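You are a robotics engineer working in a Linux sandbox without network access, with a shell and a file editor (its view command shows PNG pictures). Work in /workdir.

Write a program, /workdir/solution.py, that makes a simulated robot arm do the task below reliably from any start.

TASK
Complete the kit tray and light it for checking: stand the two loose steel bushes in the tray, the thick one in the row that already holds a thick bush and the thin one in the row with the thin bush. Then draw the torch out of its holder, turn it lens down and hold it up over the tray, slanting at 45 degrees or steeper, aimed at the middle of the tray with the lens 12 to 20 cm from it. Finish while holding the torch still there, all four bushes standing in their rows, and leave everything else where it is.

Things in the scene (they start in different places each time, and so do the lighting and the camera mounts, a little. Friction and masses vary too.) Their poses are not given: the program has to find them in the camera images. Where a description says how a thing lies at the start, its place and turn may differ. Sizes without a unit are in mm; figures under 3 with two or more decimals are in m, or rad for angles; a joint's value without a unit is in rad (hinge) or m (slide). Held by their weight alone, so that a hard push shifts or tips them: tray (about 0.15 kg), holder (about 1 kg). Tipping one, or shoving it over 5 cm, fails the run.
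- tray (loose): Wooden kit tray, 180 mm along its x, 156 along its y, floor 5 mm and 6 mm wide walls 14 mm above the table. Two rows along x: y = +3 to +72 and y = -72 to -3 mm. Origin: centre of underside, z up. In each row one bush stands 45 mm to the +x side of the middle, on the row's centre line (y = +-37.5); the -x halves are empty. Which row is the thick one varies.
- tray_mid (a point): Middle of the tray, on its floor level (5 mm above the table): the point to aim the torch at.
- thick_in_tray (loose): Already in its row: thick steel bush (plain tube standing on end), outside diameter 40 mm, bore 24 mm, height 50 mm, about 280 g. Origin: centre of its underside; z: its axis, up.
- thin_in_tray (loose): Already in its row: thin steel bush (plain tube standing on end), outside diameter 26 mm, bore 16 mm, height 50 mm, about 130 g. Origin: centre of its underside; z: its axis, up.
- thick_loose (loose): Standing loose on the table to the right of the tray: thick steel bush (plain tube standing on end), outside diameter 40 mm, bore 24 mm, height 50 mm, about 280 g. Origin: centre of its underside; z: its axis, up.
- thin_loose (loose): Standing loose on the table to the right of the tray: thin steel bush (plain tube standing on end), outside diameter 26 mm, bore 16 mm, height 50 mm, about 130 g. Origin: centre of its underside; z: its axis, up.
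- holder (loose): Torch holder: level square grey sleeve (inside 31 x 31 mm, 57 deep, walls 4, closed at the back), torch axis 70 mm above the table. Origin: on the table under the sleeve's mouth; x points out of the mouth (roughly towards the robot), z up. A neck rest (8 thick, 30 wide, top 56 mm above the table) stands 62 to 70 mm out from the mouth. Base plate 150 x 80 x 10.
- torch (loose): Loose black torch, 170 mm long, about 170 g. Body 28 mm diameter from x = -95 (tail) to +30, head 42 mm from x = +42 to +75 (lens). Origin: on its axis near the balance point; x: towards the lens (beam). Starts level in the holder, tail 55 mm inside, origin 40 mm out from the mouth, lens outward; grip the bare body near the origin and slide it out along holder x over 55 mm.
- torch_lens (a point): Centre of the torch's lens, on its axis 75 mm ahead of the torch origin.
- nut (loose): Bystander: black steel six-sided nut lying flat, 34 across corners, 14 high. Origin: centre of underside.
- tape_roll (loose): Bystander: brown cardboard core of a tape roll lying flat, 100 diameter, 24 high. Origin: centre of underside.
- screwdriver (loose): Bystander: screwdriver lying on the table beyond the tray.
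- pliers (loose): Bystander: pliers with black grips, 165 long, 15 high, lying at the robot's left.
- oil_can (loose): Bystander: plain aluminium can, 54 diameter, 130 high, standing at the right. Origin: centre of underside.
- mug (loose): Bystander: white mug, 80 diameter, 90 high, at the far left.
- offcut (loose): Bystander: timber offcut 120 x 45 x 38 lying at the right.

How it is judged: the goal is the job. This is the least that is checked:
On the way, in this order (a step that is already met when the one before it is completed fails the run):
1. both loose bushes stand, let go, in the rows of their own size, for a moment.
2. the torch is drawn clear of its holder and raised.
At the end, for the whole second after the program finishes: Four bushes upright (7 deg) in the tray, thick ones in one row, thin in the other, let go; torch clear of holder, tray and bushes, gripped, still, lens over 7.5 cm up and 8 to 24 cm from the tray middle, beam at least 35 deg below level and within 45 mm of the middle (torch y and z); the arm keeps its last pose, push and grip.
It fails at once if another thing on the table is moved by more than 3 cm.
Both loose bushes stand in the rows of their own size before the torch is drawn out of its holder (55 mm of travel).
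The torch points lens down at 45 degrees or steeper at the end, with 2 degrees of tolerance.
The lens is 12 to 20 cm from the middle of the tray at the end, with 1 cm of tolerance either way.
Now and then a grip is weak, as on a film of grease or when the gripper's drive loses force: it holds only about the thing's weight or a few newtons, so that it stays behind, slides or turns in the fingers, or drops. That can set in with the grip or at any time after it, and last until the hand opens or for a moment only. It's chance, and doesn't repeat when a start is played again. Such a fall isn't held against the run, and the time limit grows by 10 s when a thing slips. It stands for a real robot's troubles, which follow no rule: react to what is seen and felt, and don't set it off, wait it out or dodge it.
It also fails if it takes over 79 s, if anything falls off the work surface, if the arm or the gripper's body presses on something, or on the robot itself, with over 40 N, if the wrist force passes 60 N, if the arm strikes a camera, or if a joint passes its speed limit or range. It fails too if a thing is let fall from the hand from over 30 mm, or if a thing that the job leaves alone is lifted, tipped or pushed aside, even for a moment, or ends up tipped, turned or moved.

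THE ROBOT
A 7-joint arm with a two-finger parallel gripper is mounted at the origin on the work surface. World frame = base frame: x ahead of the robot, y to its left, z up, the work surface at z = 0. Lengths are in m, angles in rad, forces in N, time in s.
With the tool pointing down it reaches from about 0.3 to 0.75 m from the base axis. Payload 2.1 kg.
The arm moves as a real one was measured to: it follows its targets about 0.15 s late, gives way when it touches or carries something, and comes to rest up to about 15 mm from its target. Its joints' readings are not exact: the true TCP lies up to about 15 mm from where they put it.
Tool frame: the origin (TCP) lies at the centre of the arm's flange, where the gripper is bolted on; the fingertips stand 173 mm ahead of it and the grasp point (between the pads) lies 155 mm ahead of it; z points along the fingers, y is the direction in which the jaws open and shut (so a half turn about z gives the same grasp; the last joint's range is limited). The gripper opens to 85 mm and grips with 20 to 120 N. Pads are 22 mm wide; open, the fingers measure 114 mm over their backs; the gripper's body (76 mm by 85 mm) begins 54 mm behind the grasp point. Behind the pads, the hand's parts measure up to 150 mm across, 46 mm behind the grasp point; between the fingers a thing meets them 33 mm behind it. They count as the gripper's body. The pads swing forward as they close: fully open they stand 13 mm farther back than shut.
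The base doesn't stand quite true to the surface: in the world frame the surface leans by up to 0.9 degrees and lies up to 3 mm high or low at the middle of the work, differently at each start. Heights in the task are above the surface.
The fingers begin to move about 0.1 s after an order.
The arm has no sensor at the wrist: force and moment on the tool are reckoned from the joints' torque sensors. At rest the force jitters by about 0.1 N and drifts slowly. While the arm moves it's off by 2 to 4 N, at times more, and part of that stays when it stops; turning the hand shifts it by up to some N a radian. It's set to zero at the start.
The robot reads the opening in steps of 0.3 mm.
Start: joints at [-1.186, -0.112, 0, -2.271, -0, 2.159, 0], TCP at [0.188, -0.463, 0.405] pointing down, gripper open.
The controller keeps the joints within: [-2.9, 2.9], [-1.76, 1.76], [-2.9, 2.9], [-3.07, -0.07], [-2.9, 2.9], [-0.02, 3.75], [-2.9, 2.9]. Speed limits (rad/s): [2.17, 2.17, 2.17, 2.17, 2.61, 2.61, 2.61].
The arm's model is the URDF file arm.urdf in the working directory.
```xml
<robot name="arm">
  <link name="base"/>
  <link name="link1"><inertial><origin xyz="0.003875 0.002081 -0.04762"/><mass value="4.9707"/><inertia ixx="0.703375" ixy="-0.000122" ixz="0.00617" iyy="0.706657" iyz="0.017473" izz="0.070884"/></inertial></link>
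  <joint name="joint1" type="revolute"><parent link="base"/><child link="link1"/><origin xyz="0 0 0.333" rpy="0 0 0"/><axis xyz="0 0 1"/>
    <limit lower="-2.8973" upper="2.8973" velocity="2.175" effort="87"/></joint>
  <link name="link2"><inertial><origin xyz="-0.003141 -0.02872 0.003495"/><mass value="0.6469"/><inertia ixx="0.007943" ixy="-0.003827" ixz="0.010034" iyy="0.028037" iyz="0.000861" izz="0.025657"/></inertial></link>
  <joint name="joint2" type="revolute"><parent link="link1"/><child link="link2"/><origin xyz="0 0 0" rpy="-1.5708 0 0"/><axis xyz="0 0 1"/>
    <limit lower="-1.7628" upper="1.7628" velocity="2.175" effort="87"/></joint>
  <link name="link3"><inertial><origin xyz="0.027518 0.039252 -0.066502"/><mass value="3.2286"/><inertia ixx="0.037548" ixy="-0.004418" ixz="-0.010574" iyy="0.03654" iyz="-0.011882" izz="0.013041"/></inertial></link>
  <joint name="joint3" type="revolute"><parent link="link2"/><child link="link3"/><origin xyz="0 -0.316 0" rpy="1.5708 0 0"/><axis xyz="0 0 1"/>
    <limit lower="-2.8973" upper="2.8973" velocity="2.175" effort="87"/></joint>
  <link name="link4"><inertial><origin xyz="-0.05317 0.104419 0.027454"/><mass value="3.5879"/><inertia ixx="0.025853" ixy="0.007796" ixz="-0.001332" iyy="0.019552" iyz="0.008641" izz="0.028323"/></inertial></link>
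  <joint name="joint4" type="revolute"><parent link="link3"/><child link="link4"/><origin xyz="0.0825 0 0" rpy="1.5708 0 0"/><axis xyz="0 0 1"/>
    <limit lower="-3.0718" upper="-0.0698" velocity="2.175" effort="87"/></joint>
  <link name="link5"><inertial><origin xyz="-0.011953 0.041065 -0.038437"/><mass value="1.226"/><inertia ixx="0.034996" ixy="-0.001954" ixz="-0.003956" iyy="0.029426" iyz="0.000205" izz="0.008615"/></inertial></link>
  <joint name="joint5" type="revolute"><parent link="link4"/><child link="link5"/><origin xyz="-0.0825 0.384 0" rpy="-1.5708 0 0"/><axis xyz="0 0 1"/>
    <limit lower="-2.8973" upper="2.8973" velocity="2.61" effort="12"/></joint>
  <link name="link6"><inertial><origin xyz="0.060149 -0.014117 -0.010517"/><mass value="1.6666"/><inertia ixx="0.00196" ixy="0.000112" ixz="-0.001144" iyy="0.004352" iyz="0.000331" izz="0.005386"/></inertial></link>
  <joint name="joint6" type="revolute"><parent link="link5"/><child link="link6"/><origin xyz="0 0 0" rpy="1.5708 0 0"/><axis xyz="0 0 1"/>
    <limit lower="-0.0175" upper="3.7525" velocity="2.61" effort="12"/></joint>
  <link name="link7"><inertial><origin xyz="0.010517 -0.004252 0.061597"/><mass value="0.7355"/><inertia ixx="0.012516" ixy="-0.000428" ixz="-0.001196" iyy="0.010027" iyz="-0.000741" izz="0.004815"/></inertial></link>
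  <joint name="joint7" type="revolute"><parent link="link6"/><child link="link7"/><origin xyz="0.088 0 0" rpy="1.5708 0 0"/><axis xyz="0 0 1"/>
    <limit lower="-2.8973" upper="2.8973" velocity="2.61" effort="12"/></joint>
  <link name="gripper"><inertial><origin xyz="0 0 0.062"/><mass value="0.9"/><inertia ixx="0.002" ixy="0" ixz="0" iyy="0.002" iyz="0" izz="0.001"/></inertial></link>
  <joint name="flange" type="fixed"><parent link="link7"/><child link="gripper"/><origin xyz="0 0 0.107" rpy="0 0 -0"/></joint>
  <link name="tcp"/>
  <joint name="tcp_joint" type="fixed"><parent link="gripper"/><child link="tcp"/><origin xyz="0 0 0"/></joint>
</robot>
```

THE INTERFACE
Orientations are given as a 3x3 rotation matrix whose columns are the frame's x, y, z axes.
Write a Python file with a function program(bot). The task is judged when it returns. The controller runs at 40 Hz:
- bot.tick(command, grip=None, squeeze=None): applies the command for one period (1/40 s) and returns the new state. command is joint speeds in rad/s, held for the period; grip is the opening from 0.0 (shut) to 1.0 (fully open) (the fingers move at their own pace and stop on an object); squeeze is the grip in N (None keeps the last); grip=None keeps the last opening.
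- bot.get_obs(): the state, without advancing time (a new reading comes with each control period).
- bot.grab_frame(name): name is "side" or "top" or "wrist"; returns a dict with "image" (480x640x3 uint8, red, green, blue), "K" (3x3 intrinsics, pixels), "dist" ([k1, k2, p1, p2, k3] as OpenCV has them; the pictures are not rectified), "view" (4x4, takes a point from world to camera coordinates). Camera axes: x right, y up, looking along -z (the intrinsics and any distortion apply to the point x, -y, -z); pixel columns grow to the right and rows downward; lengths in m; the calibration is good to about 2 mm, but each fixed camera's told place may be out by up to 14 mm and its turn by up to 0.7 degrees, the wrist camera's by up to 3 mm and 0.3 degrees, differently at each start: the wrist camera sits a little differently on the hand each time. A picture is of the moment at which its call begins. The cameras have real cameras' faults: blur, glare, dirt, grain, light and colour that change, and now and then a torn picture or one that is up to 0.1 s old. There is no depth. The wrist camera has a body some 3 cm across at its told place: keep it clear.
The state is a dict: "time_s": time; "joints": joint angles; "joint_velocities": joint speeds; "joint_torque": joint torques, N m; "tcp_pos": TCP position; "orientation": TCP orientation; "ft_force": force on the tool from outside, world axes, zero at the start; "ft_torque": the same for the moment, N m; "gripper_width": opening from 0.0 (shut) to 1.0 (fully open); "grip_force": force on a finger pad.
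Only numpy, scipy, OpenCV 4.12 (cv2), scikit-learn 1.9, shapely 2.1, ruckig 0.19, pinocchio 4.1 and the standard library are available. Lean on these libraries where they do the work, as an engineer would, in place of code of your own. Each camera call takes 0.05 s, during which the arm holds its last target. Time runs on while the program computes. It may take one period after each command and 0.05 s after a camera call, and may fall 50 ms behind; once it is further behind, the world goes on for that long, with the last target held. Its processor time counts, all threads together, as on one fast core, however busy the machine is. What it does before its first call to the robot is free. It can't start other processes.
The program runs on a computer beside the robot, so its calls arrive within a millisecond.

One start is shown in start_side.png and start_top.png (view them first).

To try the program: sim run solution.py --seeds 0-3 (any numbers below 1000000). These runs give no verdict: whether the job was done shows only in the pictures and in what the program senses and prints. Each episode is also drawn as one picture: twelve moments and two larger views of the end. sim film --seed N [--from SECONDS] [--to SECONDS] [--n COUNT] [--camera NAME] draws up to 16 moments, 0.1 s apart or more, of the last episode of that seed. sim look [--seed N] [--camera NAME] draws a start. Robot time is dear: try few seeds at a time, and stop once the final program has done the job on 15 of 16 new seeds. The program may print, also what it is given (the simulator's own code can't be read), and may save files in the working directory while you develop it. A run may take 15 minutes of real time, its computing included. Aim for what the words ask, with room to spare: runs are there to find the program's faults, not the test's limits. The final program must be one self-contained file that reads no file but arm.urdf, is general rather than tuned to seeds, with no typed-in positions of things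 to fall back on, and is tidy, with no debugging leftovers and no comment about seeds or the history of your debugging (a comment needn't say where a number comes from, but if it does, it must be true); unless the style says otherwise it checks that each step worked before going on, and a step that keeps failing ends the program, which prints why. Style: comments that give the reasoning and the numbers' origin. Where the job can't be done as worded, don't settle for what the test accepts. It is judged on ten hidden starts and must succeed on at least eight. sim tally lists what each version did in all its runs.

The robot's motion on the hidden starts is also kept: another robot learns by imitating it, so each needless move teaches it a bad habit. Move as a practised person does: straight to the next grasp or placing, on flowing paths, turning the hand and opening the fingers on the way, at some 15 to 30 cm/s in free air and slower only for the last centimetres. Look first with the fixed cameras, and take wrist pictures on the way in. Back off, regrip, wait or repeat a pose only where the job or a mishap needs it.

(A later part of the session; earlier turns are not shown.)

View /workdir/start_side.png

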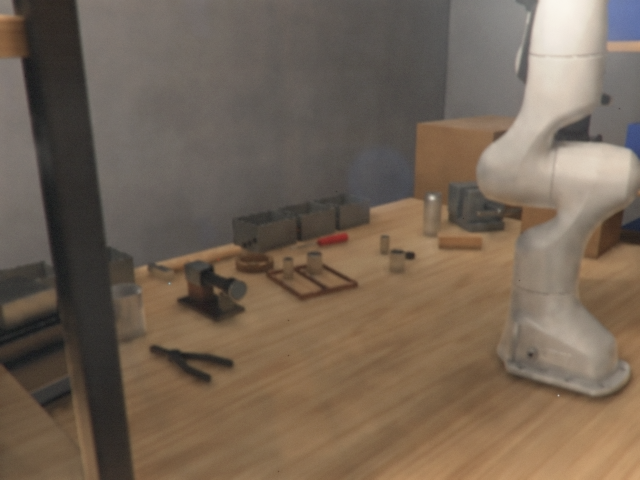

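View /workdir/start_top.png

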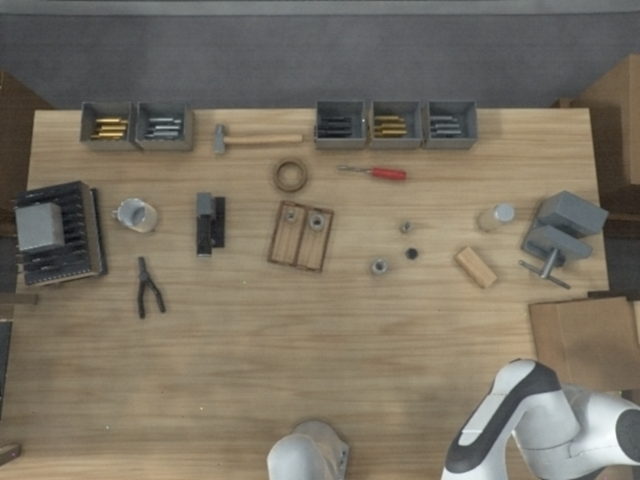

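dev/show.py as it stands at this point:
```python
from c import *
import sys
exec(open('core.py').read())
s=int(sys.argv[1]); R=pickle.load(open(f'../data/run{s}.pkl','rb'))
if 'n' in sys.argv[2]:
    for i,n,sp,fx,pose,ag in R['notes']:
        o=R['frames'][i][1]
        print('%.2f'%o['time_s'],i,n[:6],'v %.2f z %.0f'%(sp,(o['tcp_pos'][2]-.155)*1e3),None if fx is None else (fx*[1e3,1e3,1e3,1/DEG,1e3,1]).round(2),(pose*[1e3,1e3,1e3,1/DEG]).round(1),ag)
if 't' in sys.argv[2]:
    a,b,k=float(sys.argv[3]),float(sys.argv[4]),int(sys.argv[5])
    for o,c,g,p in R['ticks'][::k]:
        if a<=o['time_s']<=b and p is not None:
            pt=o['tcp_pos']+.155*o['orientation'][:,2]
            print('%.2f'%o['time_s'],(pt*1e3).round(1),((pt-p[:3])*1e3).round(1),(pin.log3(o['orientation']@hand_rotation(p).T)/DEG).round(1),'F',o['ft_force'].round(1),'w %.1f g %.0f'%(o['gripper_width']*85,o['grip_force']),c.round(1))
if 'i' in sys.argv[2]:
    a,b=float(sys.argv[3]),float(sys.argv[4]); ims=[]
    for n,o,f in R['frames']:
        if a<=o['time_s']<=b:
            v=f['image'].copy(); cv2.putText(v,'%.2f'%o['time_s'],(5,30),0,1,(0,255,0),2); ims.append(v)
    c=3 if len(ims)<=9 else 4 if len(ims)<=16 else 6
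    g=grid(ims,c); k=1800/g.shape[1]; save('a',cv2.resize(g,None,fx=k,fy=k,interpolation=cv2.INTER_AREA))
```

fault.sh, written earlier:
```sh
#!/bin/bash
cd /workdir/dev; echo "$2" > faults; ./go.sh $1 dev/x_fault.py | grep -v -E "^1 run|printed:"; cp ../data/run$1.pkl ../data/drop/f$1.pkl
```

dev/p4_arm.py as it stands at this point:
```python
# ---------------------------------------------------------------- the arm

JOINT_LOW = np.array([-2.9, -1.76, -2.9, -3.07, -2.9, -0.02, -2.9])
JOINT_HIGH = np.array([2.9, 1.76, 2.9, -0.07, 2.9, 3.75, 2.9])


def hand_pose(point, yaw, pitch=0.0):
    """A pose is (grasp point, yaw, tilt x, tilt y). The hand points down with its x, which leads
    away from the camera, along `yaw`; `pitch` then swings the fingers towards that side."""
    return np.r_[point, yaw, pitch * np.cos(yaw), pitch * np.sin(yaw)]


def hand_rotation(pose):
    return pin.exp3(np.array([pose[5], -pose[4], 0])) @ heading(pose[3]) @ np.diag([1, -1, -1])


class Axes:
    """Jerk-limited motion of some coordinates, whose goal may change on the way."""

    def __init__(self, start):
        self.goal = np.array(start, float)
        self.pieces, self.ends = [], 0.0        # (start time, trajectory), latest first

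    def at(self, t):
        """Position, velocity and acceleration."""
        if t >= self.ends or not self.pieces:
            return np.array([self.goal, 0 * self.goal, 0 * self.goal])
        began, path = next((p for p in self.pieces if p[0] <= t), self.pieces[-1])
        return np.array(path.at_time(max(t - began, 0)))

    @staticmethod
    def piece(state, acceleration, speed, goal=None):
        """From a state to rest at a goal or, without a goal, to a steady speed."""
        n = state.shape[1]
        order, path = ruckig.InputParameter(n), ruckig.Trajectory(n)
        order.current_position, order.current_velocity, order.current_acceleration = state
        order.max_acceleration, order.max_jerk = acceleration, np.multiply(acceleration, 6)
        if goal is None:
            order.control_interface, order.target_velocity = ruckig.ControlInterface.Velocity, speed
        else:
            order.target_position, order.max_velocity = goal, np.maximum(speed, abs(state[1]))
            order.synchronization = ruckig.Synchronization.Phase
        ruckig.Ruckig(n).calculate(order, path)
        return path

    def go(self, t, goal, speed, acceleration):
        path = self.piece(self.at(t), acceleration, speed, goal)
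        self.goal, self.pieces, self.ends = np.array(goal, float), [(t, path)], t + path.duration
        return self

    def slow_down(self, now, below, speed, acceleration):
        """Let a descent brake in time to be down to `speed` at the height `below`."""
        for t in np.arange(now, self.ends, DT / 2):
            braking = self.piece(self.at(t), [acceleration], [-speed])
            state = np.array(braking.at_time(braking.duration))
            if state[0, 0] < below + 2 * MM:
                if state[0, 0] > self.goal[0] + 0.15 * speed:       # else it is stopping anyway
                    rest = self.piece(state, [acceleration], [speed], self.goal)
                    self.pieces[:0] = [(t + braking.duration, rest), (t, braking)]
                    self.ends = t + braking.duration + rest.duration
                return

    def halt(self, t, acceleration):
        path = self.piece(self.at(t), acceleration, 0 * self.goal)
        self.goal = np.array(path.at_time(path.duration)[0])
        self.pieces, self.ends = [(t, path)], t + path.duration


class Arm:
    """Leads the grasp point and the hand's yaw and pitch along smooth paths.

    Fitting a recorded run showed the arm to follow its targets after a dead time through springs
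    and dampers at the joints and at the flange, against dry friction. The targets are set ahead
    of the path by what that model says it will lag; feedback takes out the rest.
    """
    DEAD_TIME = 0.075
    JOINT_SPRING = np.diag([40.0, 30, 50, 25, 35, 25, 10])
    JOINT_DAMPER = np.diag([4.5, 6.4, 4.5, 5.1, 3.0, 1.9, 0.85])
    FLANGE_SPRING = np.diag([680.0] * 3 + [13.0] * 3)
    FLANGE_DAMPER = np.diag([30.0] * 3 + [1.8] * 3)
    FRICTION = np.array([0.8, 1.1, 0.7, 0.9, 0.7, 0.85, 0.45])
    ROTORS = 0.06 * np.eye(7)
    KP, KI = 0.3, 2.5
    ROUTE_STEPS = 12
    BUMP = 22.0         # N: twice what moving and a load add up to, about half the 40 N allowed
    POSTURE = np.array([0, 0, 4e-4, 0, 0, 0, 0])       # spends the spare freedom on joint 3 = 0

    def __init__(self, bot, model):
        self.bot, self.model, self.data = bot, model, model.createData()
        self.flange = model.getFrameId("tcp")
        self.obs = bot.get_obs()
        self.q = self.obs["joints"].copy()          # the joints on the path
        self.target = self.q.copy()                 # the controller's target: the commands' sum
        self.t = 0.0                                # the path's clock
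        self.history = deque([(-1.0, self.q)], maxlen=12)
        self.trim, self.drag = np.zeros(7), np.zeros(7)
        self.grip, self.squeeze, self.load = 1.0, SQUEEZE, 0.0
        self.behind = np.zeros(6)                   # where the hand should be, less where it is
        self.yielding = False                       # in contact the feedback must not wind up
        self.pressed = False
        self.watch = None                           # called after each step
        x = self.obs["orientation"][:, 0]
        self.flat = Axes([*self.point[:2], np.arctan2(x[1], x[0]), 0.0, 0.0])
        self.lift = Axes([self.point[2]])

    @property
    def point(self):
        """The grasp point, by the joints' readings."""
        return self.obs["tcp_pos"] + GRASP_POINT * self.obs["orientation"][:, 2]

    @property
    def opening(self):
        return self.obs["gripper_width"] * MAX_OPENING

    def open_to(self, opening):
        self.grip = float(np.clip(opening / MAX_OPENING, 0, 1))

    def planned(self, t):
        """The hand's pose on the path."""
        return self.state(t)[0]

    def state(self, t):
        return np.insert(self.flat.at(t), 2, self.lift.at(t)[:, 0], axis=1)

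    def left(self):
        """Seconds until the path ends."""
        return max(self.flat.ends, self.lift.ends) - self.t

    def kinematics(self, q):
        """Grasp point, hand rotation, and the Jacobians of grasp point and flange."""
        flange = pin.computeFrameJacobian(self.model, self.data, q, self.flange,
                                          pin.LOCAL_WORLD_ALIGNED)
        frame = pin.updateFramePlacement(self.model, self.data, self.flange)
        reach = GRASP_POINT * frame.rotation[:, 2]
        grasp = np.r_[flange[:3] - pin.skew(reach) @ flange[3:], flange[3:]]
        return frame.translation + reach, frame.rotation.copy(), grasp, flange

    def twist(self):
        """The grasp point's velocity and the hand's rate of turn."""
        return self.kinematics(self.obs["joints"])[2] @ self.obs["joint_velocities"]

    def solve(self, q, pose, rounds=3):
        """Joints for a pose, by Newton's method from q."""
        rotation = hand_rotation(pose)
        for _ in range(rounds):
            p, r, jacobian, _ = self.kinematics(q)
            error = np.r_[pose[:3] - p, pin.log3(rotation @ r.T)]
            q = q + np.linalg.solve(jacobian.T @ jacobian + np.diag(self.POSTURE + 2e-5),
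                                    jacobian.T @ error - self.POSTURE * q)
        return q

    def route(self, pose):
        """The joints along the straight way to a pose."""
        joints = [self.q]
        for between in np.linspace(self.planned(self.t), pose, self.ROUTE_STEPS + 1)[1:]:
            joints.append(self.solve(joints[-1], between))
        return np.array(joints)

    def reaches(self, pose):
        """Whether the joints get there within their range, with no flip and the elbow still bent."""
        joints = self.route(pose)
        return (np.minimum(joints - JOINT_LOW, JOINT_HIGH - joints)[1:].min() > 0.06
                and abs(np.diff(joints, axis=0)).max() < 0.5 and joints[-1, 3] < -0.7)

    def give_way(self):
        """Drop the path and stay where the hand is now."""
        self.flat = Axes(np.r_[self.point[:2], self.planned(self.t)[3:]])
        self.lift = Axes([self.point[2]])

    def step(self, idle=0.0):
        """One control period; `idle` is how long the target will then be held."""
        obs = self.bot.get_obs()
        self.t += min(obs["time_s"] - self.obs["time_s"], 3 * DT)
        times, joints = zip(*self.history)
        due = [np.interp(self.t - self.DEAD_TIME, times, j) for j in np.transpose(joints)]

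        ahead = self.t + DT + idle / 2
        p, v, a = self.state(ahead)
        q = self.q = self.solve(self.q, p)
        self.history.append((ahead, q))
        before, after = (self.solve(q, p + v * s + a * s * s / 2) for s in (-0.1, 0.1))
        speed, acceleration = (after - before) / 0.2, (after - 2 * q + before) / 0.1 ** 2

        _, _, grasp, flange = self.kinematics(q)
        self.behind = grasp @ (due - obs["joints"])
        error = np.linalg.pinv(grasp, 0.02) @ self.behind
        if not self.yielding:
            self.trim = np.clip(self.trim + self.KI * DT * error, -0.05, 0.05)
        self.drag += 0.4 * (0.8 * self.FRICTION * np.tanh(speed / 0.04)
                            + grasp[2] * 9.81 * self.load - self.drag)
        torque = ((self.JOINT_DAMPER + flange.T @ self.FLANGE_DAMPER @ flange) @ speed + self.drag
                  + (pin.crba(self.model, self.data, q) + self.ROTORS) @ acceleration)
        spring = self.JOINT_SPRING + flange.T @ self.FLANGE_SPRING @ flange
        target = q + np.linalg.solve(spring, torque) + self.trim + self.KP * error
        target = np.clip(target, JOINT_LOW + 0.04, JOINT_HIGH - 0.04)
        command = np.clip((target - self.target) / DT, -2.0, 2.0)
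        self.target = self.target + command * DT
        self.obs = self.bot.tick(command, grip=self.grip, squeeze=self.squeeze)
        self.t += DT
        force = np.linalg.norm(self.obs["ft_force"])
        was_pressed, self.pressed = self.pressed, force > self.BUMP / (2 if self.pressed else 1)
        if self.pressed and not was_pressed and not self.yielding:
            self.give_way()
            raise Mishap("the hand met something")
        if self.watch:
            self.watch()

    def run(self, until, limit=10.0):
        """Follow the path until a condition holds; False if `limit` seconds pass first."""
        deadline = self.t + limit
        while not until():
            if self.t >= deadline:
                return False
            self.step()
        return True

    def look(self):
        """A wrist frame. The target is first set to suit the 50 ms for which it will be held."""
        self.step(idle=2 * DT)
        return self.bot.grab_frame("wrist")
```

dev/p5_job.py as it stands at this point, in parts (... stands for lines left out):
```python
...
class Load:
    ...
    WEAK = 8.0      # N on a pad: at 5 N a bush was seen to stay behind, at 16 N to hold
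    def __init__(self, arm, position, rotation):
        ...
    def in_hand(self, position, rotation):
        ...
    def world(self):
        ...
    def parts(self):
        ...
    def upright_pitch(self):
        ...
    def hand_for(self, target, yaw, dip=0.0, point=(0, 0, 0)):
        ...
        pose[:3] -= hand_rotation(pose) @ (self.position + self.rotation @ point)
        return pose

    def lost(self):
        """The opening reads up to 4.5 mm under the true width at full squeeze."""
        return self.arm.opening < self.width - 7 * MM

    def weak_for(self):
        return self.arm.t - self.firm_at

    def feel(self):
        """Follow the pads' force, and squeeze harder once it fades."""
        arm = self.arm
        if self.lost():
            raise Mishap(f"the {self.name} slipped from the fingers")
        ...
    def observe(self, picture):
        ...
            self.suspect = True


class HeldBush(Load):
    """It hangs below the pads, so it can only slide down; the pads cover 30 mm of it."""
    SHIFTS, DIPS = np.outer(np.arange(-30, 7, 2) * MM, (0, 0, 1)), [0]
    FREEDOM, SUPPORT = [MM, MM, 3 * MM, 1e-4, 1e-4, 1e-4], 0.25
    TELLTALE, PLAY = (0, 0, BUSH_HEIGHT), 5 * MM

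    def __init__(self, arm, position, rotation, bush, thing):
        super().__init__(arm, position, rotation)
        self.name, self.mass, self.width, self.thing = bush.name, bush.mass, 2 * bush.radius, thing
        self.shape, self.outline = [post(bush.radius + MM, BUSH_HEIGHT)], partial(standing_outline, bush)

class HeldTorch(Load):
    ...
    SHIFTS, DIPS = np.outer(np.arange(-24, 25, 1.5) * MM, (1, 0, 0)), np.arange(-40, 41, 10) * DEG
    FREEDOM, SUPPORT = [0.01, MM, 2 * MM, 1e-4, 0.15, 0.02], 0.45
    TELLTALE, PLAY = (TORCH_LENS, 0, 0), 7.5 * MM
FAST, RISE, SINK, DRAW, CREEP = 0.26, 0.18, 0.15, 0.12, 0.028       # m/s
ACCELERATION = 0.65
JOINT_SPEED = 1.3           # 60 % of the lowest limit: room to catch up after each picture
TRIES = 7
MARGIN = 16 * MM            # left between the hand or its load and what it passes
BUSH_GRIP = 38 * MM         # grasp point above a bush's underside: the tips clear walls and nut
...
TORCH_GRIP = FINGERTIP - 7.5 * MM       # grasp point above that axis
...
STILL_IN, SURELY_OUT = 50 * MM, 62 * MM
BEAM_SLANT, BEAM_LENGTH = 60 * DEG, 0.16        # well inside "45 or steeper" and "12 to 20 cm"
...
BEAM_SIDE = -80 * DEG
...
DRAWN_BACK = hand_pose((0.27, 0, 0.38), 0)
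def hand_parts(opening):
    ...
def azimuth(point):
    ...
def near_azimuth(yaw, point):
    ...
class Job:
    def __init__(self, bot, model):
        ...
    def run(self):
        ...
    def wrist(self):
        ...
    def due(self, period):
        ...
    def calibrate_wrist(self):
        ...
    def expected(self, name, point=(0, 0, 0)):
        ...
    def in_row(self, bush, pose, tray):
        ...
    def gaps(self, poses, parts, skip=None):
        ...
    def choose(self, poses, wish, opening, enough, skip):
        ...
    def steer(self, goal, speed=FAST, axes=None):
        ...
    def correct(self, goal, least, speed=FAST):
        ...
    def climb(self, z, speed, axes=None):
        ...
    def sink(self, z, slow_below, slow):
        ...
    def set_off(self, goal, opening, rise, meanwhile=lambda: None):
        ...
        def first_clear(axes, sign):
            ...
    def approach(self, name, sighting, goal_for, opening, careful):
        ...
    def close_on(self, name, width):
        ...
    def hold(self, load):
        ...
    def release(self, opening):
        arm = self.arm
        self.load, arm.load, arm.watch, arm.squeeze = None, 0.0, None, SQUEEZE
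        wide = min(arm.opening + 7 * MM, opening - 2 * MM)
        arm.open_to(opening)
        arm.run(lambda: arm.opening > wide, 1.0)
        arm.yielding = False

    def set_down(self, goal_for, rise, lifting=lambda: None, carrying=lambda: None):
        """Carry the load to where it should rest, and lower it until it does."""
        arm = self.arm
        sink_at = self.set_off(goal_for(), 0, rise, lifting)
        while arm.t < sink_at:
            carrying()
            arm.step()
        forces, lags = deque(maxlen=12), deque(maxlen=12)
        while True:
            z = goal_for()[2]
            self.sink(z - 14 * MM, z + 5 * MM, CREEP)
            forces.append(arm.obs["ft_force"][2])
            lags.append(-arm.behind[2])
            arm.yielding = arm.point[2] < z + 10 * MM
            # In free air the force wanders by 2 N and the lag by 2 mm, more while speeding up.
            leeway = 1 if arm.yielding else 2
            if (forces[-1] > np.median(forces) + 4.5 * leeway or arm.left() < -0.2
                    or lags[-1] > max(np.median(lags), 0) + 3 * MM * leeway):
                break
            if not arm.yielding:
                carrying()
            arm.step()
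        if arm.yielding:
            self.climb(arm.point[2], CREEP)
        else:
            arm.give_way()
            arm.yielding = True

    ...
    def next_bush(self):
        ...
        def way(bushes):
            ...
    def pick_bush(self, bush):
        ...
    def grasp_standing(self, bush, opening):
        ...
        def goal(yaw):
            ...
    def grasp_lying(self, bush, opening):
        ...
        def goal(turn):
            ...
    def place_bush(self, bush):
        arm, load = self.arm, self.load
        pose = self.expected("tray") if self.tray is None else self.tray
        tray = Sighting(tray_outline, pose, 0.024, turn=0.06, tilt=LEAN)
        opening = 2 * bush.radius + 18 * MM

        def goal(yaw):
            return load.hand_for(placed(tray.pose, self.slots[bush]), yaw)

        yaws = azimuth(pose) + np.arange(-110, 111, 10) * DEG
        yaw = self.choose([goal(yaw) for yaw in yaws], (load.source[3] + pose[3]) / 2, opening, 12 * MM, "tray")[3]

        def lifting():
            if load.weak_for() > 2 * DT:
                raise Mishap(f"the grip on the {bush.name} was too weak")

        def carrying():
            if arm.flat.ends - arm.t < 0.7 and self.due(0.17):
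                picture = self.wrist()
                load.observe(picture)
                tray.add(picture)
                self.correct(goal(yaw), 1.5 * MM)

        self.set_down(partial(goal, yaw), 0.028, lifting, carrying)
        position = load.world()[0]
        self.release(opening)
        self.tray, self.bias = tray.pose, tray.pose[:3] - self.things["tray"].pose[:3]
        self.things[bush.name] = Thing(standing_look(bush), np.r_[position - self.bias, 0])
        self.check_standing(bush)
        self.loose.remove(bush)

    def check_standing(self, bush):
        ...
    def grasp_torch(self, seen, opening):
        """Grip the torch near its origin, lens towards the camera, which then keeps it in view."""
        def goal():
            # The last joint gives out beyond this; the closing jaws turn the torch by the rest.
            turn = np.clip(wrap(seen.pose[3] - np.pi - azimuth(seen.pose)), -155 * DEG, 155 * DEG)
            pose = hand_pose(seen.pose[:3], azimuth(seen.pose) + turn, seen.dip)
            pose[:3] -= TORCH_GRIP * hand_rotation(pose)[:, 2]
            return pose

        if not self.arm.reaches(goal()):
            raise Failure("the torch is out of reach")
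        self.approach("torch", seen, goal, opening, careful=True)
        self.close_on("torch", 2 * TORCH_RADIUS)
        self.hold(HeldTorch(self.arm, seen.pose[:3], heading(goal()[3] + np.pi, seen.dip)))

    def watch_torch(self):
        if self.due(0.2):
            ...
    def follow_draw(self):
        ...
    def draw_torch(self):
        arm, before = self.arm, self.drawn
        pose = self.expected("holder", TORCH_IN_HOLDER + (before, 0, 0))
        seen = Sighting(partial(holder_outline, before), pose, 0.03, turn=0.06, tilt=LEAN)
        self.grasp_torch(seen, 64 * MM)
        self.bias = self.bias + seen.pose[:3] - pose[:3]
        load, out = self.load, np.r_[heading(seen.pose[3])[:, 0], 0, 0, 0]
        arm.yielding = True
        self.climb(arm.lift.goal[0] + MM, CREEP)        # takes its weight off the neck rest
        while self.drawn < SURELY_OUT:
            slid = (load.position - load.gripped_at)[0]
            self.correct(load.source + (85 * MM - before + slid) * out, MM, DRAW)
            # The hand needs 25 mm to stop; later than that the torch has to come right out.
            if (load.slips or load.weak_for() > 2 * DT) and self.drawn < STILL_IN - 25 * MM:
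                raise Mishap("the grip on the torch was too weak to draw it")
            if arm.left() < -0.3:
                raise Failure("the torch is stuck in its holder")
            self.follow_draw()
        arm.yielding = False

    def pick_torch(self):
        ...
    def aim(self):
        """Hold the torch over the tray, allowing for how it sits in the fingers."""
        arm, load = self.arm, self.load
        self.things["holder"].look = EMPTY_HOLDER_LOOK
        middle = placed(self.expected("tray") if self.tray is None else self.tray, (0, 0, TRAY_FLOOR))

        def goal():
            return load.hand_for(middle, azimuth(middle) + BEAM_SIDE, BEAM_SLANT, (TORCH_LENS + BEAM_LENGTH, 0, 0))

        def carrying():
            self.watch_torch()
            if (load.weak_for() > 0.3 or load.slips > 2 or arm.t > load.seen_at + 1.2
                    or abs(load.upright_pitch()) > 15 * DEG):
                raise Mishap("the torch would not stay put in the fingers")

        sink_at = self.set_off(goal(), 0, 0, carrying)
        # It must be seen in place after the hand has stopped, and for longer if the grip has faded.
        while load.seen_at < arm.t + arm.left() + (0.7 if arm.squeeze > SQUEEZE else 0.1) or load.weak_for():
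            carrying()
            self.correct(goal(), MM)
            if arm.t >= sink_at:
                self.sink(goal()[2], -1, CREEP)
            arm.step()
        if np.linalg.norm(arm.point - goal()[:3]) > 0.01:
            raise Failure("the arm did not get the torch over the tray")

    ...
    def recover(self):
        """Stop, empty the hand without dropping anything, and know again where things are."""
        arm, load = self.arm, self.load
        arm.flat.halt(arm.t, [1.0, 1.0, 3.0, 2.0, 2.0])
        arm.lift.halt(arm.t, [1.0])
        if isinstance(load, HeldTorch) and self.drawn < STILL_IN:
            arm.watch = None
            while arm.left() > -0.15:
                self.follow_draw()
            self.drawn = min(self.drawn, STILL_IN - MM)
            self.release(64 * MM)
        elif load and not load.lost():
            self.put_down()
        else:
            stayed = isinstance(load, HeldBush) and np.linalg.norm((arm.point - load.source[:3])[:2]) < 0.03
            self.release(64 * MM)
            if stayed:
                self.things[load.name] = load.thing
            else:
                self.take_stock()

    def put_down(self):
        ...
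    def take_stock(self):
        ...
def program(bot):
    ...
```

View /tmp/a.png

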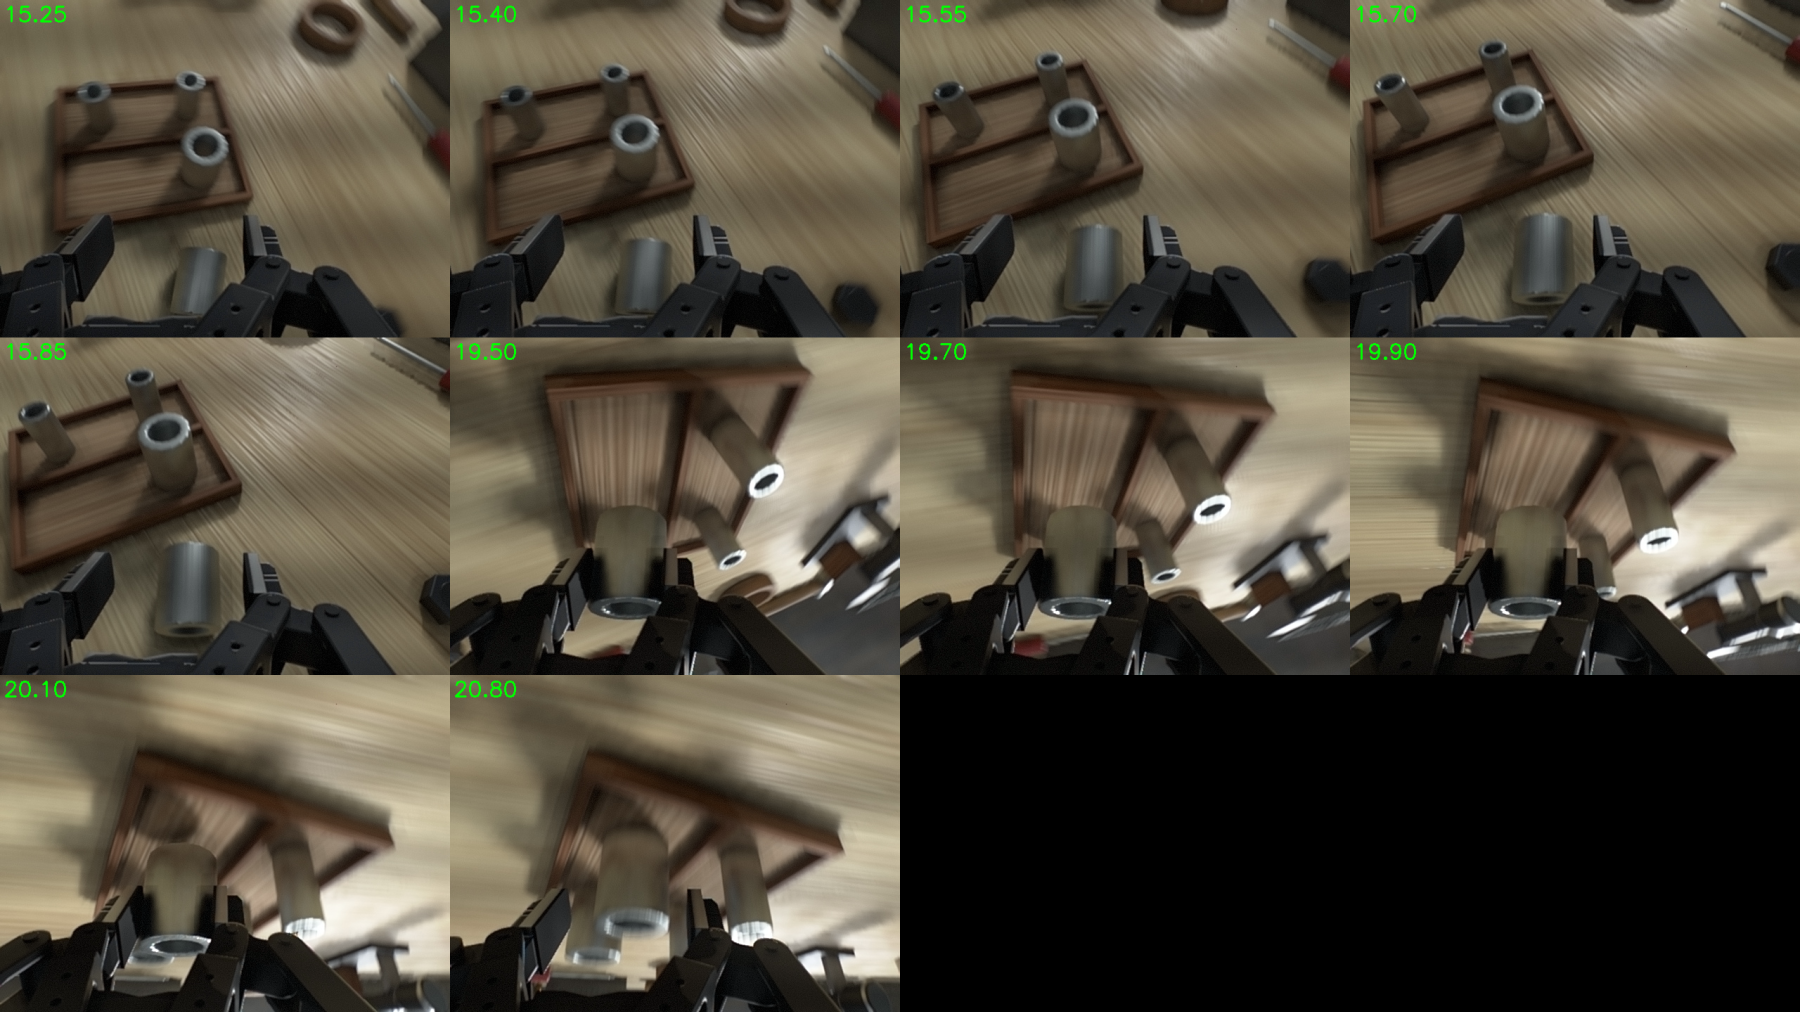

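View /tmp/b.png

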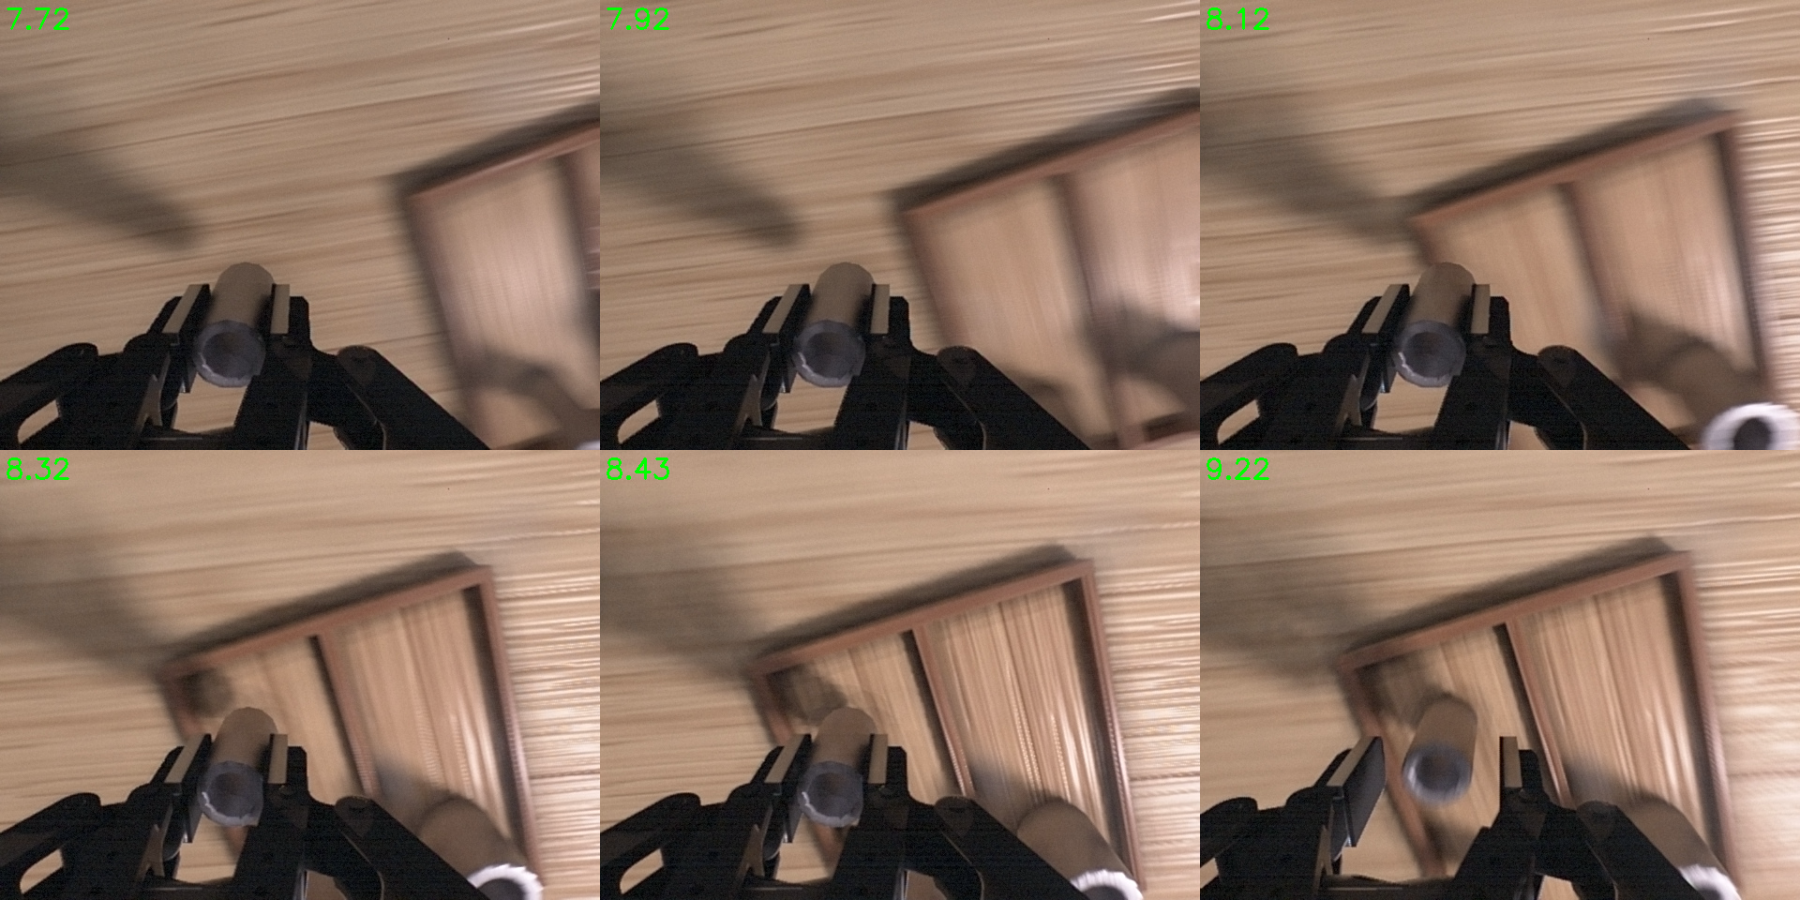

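```bash
cd /workdir/dev; python3 - <<'E'
s=open('p4_arm.py').read()
a=s.index("    def reaches"); b=s.index("    def give_way")
s=s[:a]+'''    def reaches(self, pose):
        """Whether the joints get there within range, with the elbow still bent and no flip of the
        wrist, which comes when joint 6 nears half a turn."""
        joints = self.route(pose)[1:]
        return (np.minimum(joints - JOINT_LOW, JOINT_HIGH - joints).min() > 0.06 and joints[-1, 3] < -0.7
                and abs(joints[:, 4]).max() < 1.8 and joints[:, 5].max() < 3.1)

'''+s[b:]
open('p4_arm.py','w').write(s)
s=open('p5_job.py').read()
s=s.replace('''        if not self.arm.reaches(goal()):
            raise Failure("the torch is out of reach")
''','')
s=s.replace('''        else:
            return
        moved =''','''        else:
            self.suspect = False
            return
        moved =''')
s=s.replace("(0, 0, BUSH_HEIGHT), 5 * MM","(0, 0, BUSH_HEIGHT), 7 * MM")
s=s.replace('''        def lifting():
            if load.weak_for() > 2 * DT:
                raise Mishap(f"the grip on the {bush.name} was too weak")

        def carrying():
            if arm.flat.ends - arm.t < 0.7 and self.due(0.17):
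''','''        def carrying():
            if load.failing() and load.near_source():
                raise Mishap(f"the grip on the {bush.name} was too weak")
            if np.linalg.norm((goal(yaw)[:3] - arm.point)[:2]) < 0.13 and self.due(0.17):
''')
s=s.replace("0.028, lifting, carrying)","0.028, carrying)")
s=s.replace("rise, lifting=lambda: None, carrying=lambda: None):","rise, carrying=lambda: None):").replace("0, rise, lifting)","0, rise, carrying)")
s=s.replace('''    def weak_for(self):
        return self.arm.t - self.firm_at
''','''    def failing(self):
        """Whether the grip has stayed weak for longer than a harder squeeze takes to act."""
        return self.arm.t > self.firm_at + 0.14

    def near_source(self):
        return np.linalg.norm(self.arm.point[:2] - self.source[:2]) < 0.03
''')
s=s.replace("(load.slips or load.weak_for() > 2 * DT)","(load.slips or load.failing())")
s=s.replace('''            if (load.weak_for() > 0.3 or load.slips > 2 or arm.t > load.seen_at + 1.2
''','''            if (load.failing() or load.slips > 2 or arm.t > load.seen_at + 1.2
''')
s=s.replace(''' else 0.1) or load.weak_for():''',''' else 0.1):''')
s=s.replace('''            stayed = isinstance(load, HeldBush) and np.linalg.norm((arm.point - load.source[:3])[:2]) < 0.03
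''','''            stayed = isinstance(load, HeldBush) and load.near_source()
''')
open('p5_job.py','w').write(s)
E
python3 show.py 14 n | tail -32 | head -22; python3 show.py 14 t 20.3 27 8 | cut -c1-150
./fault.sh 12 "{2:('drop',0.68),4:('weak',1.4)}"
./fault.sh 15 "{3:('drop',0.72)}"
```

```text
5.28 11 standi v 0.12 z 57 [ 431.4  -291.51    1.77   -0.      3.62    0.75] [ 430.7 -291.2    4.3   -0. ] 3
5.42 12 standi v 0.13 z 78 [ 431.03 -291.74    1.95   -0.      4.21    0.76] [ 430.7 -291.3    4.    -0. ] 4
5.58 13 standi v 0.03 z 91 [ 429.9  -290.99    4.91   -0.      3.63    0.8 ] [ 430.5 -291.2    4.2   -0. ] 5
5.72 14 standi v 0.08 z 86 [ 429.86 -291.18    5.1    -0.      4.26    0.79] [ 430.4 -291.2    4.3   -0. ] 6
7.72 15 tray_o v 0.26 z 76 [482.78  54.33   7.01  12.97   7.33   0.65] [482.8  54.3   7.   13. ] 1
7.92 16 tray_o v 0.25 z 76 [484.92  55.93   5.63  13.38   4.5    0.62] [484.1  55.2   6.1  13.3] 2
8.12 17 tray_o v 0.18 z 76 [485.92  57.46   5.32  13.07   4.33   0.66] [485.1  56.4   5.2  13.2] 3
8.32 18 tray_o v 0.08 z 73 [486.09  60.17   4.11  13.51   2.65   0.51] [485.4  58.9   4.5  13.4] 4
8.43 19 tray_o v 0.08 z 66 [486.35  58.55   5.26  12.46   2.53   0.4 ] [485.6  58.8   4.7  13. ] 5
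9.22 20 standi v 0.14 z 63 [451.71  10.67   6.42  -0.     4.07   0.83] [451.7  10.7   6.4  -0. ] 1
10.95 21 standi v 0.26 z 143 [ 540.76 -385.37    8.53   -0.     14.6     0.91] [ 540.8 -385.4    8.5   -0. ] 1
11.10 22 standi v 0.22 z 135 [ 539.63 -385.56    9.38   -0.      6.36    0.92] [ 539.7 -384.7   10.4   -0. ] 2
11.25 23 standi v 0.19 z 116 [ 539.13 -385.56   10.5    -0.      4.42    0.92] [ 539.5 -385.1   10.7   -0. ] 3
11.40 24 standi v 0.14 z 95 [ 539.31 -385.62    8.6    -0.      3.12    0.86] [ 539.5 -385.3    9.9   -0. ] 4
19.20 28 lying_ v 0.18 z 102 [ 482.4  -255.08   29.88  146.97    2.98    0.67] [ 482.4 -255.1   29.9  147. ] 1
19.35 29 lying_ v 0.18 z 74 [ 482.64 -255.85   29.86  147.89    2.74    0.67] [ 482.5 -255.6   29.8  147.5] 2
19.50 30 lying_ v 0.11 z 49 [ 482.64 -256.27   29.8   147.04    2.22    0.63] [ 482.5 -255.9   29.7  147.3] 3
19.65 31 lying_ v 0.08 z 36 None [ 482.5 -255.9   29.7  147.3] 3
19.80 32 lying_ v 0.09 z 23 [ 483.48 -255.97   29.68  148.46    2.04    0.46] [ 482.8 -255.9   29.6  147.7] 4
24.50 33 tray_o v 0.08 z 109 [485.74  65.6    5.26  12.73   2.12   0.56] [485.7  65.6   5.3  12.7] 1
24.60 34 tray_o v 0.10 z 105 [485.72  65.75   4.72  12.73   2.2    0.68] [485.7  65.6   5.   12.7] 2
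24.70 35 tray_o v 0.15 z 95 [484.1   66.11   5.36  12.91   2.67   0.75] [485.2  65.7   5.2  12.8] 3
20.43 [ 493.1 -260.7   38.7] [-0.7  2.2  1.9] [ 0.4  0.3 -0.6] F [-1.8  0.8  0.4] w 64.0 g 0 [-0.  -0.  -0.  -0.1  0.  -0.   0. ]
20.62 [ 493.1 -261.    38.8] [-0.7  1.8  2.1] [ 0.3  0.3 -0.5] F [-4.8  1.3  3.3] w 37.4 g 60 [-0. -0.  0. -0.  0. -0.  0.]
20.82 [ 493.4 -261.2   39.3] [-0.4  1.7  1.3] [ 0.3  0.3 -0.5] F [-0.9  2.8 -2.6] w 37.1 g 59 [ 0.1 -0.7 -0.  -0.9 -0.   0.2  0. ]
21.02 [ 495.8 -260.7   54.1] [ 2.3  0.5 -2.3] [ 0.2 -0.  -0.3] F [-1.1  0.3 -5.9] w 37.1 g 59 [ 0.1 -1.1 -0.  -1.8  0.   0.9  0.2]
21.23 [ 518.2 -260.8  109.2] [ 27.3 -13.6  17.9] [-1.7 -4.2  0.4] F [ 2.3 -0.5 -2.3] w 37.1 g 59 [ 0.1 -0.7 -0.  -1.  -0.   0.5  0.2]
21.43 [ 500.  -235.6  139.5] [12.4 -6.1 19.5] [-0.7 -2.2  0.4] F [ 3.2 -2.9  3. ] w 37.1 g 59 [ 0.2 -0.5 -0.  -0.5 -0.   0.6  0.2]
21.62 [ 464.3 -204.3   99.2] [-20.    7.5 -27.6] [1.4 2.7 0.4] F [-3.2  3.  -8.9] w 37.1 g 59 [ 0.2 -0.6  0.  -0.5 -0.   0.5  0.3]
21.82 [ 481.9 -195.7  130.4] [ 0.9 -1.6  3.6] [ 0.1 -0.   0.1] F [ 0.7 -1.3 -1.8] w 37.1 g 59 [ 0.2 -0.4 -0.  -0.7 -0.1  0.6  0.3]
22.02 [ 473.8 -175.1  136.6] [-4.   1.3  9.8] [-0.1 -0.3  0.2] F [-0.5 -0.1 -1.1] w 37.1 g 59 [ 0.2 -0.3 -0.  -0.5 -0.1  0.5  0.3]
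22.23 [ 467.9 -157.8  116.5] [ -6.6   0.9 -10.2] [0.  0.5 0.2] F [-0.5 -0.9 -4.9] w 37.1 g 59 [ 0.2 -0.4 -0.  -0.5 -0.1  0.5  0.3]
22.43 [ 473.  -142.6  126.6] [ 1.8 -1.6 -0.2] [-0.   0.1  0.1] F [-0.7  0.2 -4. ] w 37.1 g 59 [ 0.2 -0.3 -0.  -0.5 -0.1  0.5  0.4]
22.62 [ 466.  -122.8  129.8] [-1.8  0.5  3. ] [-0.   0.   0.1] F [-0.6 -1.2 -2.7] w 37.1 g 59 [ 0.2 -0.3 -0.  -0.4 -0.2  0.5  0.4]
22.82 [ 461.8 -105.3  124.5] [-2.7  0.3 -2.3] [0.  0.1 0.1] F [ 0.6 -0.1 -3.5] w 37.1 g 59 [ 0.2 -0.3 -0.  -0.4 -0.2  0.4  0.5]
23.02 [461.7 -88.3 126.3] [ 0.4 -0.3 -0.5] [0. 0. 0.] F [ 0.4 -1.2 -3.4] w 37.1 g 59 [ 0.2 -0.2 -0.  -0.4 -0.3  0.4  0.6]
23.23 [457.3 -70.  127.1] [-0.6  0.3  0.3] [0.  0.1 0. ] F [ 0.5  0.4 -3.3] w 37.1 g 59 [ 0.2 -0.2 -0.  -0.3 -0.4  0.4  0.7]
23.43 [453.6 -52.4 126.5] [-1.1  0.2 -0.3] [0.  0.1 0. ] F [-0.1 -0.6 -3.5] w 37.1 g 59 [ 0.2 -0.2 -0.  -0.3 -0.5  0.3  0.8]
23.62 [451.  -34.8 126.7] [-0.3  0.  -0.1] [ 0.   0.1 -0. ] F [ 0.1 -1.3 -3.8] w 37.1 g 59 [ 0.2 -0.1 -0.  -0.2 -0.6  0.2  0.9]
23.82 [447.7 -16.9 126.7] [-0.4  0.2 -0.1] [0.  0.1 0. ] F [ 0.1 -0.5 -1.4] w 37.1 g 59 [ 0.3 -0.1 -0.  -0.1 -0.7  0.1  1. ]
24.02 [444.3   0.7 126.7] [-0.5  0.1 -0.1] [-0.   0.1 -0. ] F [ 0.6 -0.6 -2.9] w 37.1 g 59 [ 0.3 -0.   0.  -0.1 -0.7 -0.1  1. ]
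24.23 [441.2  18.4 126.7] [-0.3  0.1 -0.1] [-0.   0.1 -0. ] F [ 0.6 -1.2 -3.3] w 37.1 g 59 [ 0.3  0.   0.  -0.  -0.6 -0.2  1. ]
24.43 [438.6  37.4 125.7] [ 0.4  1.4 -1. ] [ 0.4 -0.1  0.2] F [ 1.5 -1.  -3.9] w 37.1 g 59 [ 0.4  0.3  0.   0.1 -0.6 -0.2  1. ]
24.77 [431.4  68.6 108.5] [-1.7 -0.4  0.9] [-0.2  0.6  1.3] F [ 1.  -1.1 -1.8] w 37.1 g 59 [ 0.9  1.   0.   0.4 -1.3 -0.5  2. ]
25.12 [429.7  99.3  59.6] [ 1.   0.5 -0.1] [-0.3  0.6  1. ] F [ 0.2  1.  -3.1] w 37.1 g 59 [-0.1  0.2  0.1  0.  -0.1  0.2  0.1]
25.32 [427.5  99.5  49.6] [-0.5 -0.1 -1.4] [ 0.5 -0.6 -1. ] F [-0.5  1.4  0.6] w 37.1 g 60 [-0.   0.1  0.   0.  -0.1  0.   0.1]
25.52 [428.3  99.5  48.8] [ 0.3 -0.1  2.8] [ 0.4 -0.8 -0.8] F [-0.5  0.  -0.1] w 46.6 g 0 [ 0.  -0.2 -0.  -0.1  0.3 -0.1 -0.4]
25.73 [428.9  99.8  50.6] [ 0.9  0.2 -0.9] [ 0.5 -0.9 -0.8] F [-1.   0.2 -1.4] w 58.1 g 0 [ 0.1 -0.6 -0.  -0.2  0.5 -0.2 -0.6]
25.98 [430.3  99.5  85.4] [ 2.3 -0.1 -6.2] [ 0.2 -0.5 -0.6] F [ 0.7  0.6 -1.5] w 58.1 g 0 [ 0.1 -0.5 -0.  -0.   0.5 -0.2 -0.8]
26.18 [429.4 103.5 123.5] [0.1 0.6 0.4] [ 0.1 -0.4 -0.2] F [-0.3 -1.4 -1.3] w 64.0 g 0 [ 0.2 -0.1 -0.   0.4  0.9 -0.2 -1.5]
26.38 [436.  125.6 158.9] [-1.6 -0.5  0.1] [ 0.1 -0.2 -0.1] F [-0.3  0.1 -1. ] w 64.0 g 0 [ 0.1  0.4 -0.   0.7  0.8 -0.1 -1.4]
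26.57 [449.8 162.6 182.8] [-1.  -0.5  0.5] [ 0.2 -0.3 -0.1] F [ 0.6 -0.6  1.9] w 64.0 g 0 [ 0.1  0.3 -0.   0.5  0.7  0.  -1.2]
26.77 [464.1 201.7 185.9] [-0.2  0.9  0.5] [ 0.3 -0.2  0.1] F [ 0.7 -2.   0.9] w 64.0 g 0 [ 0.1  0.4  0.   0.6  0.6 -0.1 -1.2]
26.98 [478.2 238.9 184.7] [ 0.4  0.5 -0.7] [ 0.1 -0.1  0. ] F [ 0.  -1.4 -0.6] w 64.0 g 0 [ 0.1  0.4  0.   0.6  0.6 -0.1 -1.2]
seed 12: ran (59.69 s, 2.32 s of it while the program computed)
  peaks (forces smoothed over 0.04 s; joint_speed as a share of its limit): {'wrist_N': 31.48, 'joint_speed': 0.57}
      grip 1 3.16 w 24.6
      grip 2 9.38 w 37.8
    At 10.5 s the thick bush slipped from the fingers.
      grip 3 16.20 w 37.8
      grip 4 25.80 w 25.6
    At 26.4 s the grip on the torch was too weak to draw it.
      slip seen 26.68 torch [ 0.8  0.1 11.9] -5.8
      grip 5 28.90 w 26.6
    At 31.2 s the torch would not stay put in the fingers.
    At 37.1 s the wrist camera did not find the torch.
    At 45.1 s the wrist camera did not find the torch.
    At 50.2 s the hand met something.
    At 58.2 s the wrist camera did not find the torch.
    Stopped: 7 things went wrong.
      in-hand: +++++++++++++++++++++?-+++++----- maxF 73 min grip [59, 59, 60, 60, 60, 60, 9, 8, 59, 61, 62]
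seed 12 drawn, picture: /workdir/pics/film_72_12.png
seed 15: ran (27.54 s, 1.12 s of it while the program computed)
  peaks (forces smoothed over 0.04 s; joint_speed as a share of its limit): {'wrist_N': 6.92, 'joint_speed': 0.49}
      grip 1 3.17 w 24.6
      grip 2 9.53 w 38.4
      grip 3 15.82 w 25.6
      slip seen 16.85 torch [-10.6   0.   19.4] -42.0
    At 16.9 s the torch would not stay put in the fingers.
    At 17.1 s the torch slipped from the fingers.
      grip 4 23.32 w 26.3
      in-hand: +++++++++++++?-++++++++++++ maxF 17 min grip [59, 61, 61, 60, 0, 59, 59, 59, 59]
seed 15 drawn, picture: /workdir/pics/film_73_15.png
```

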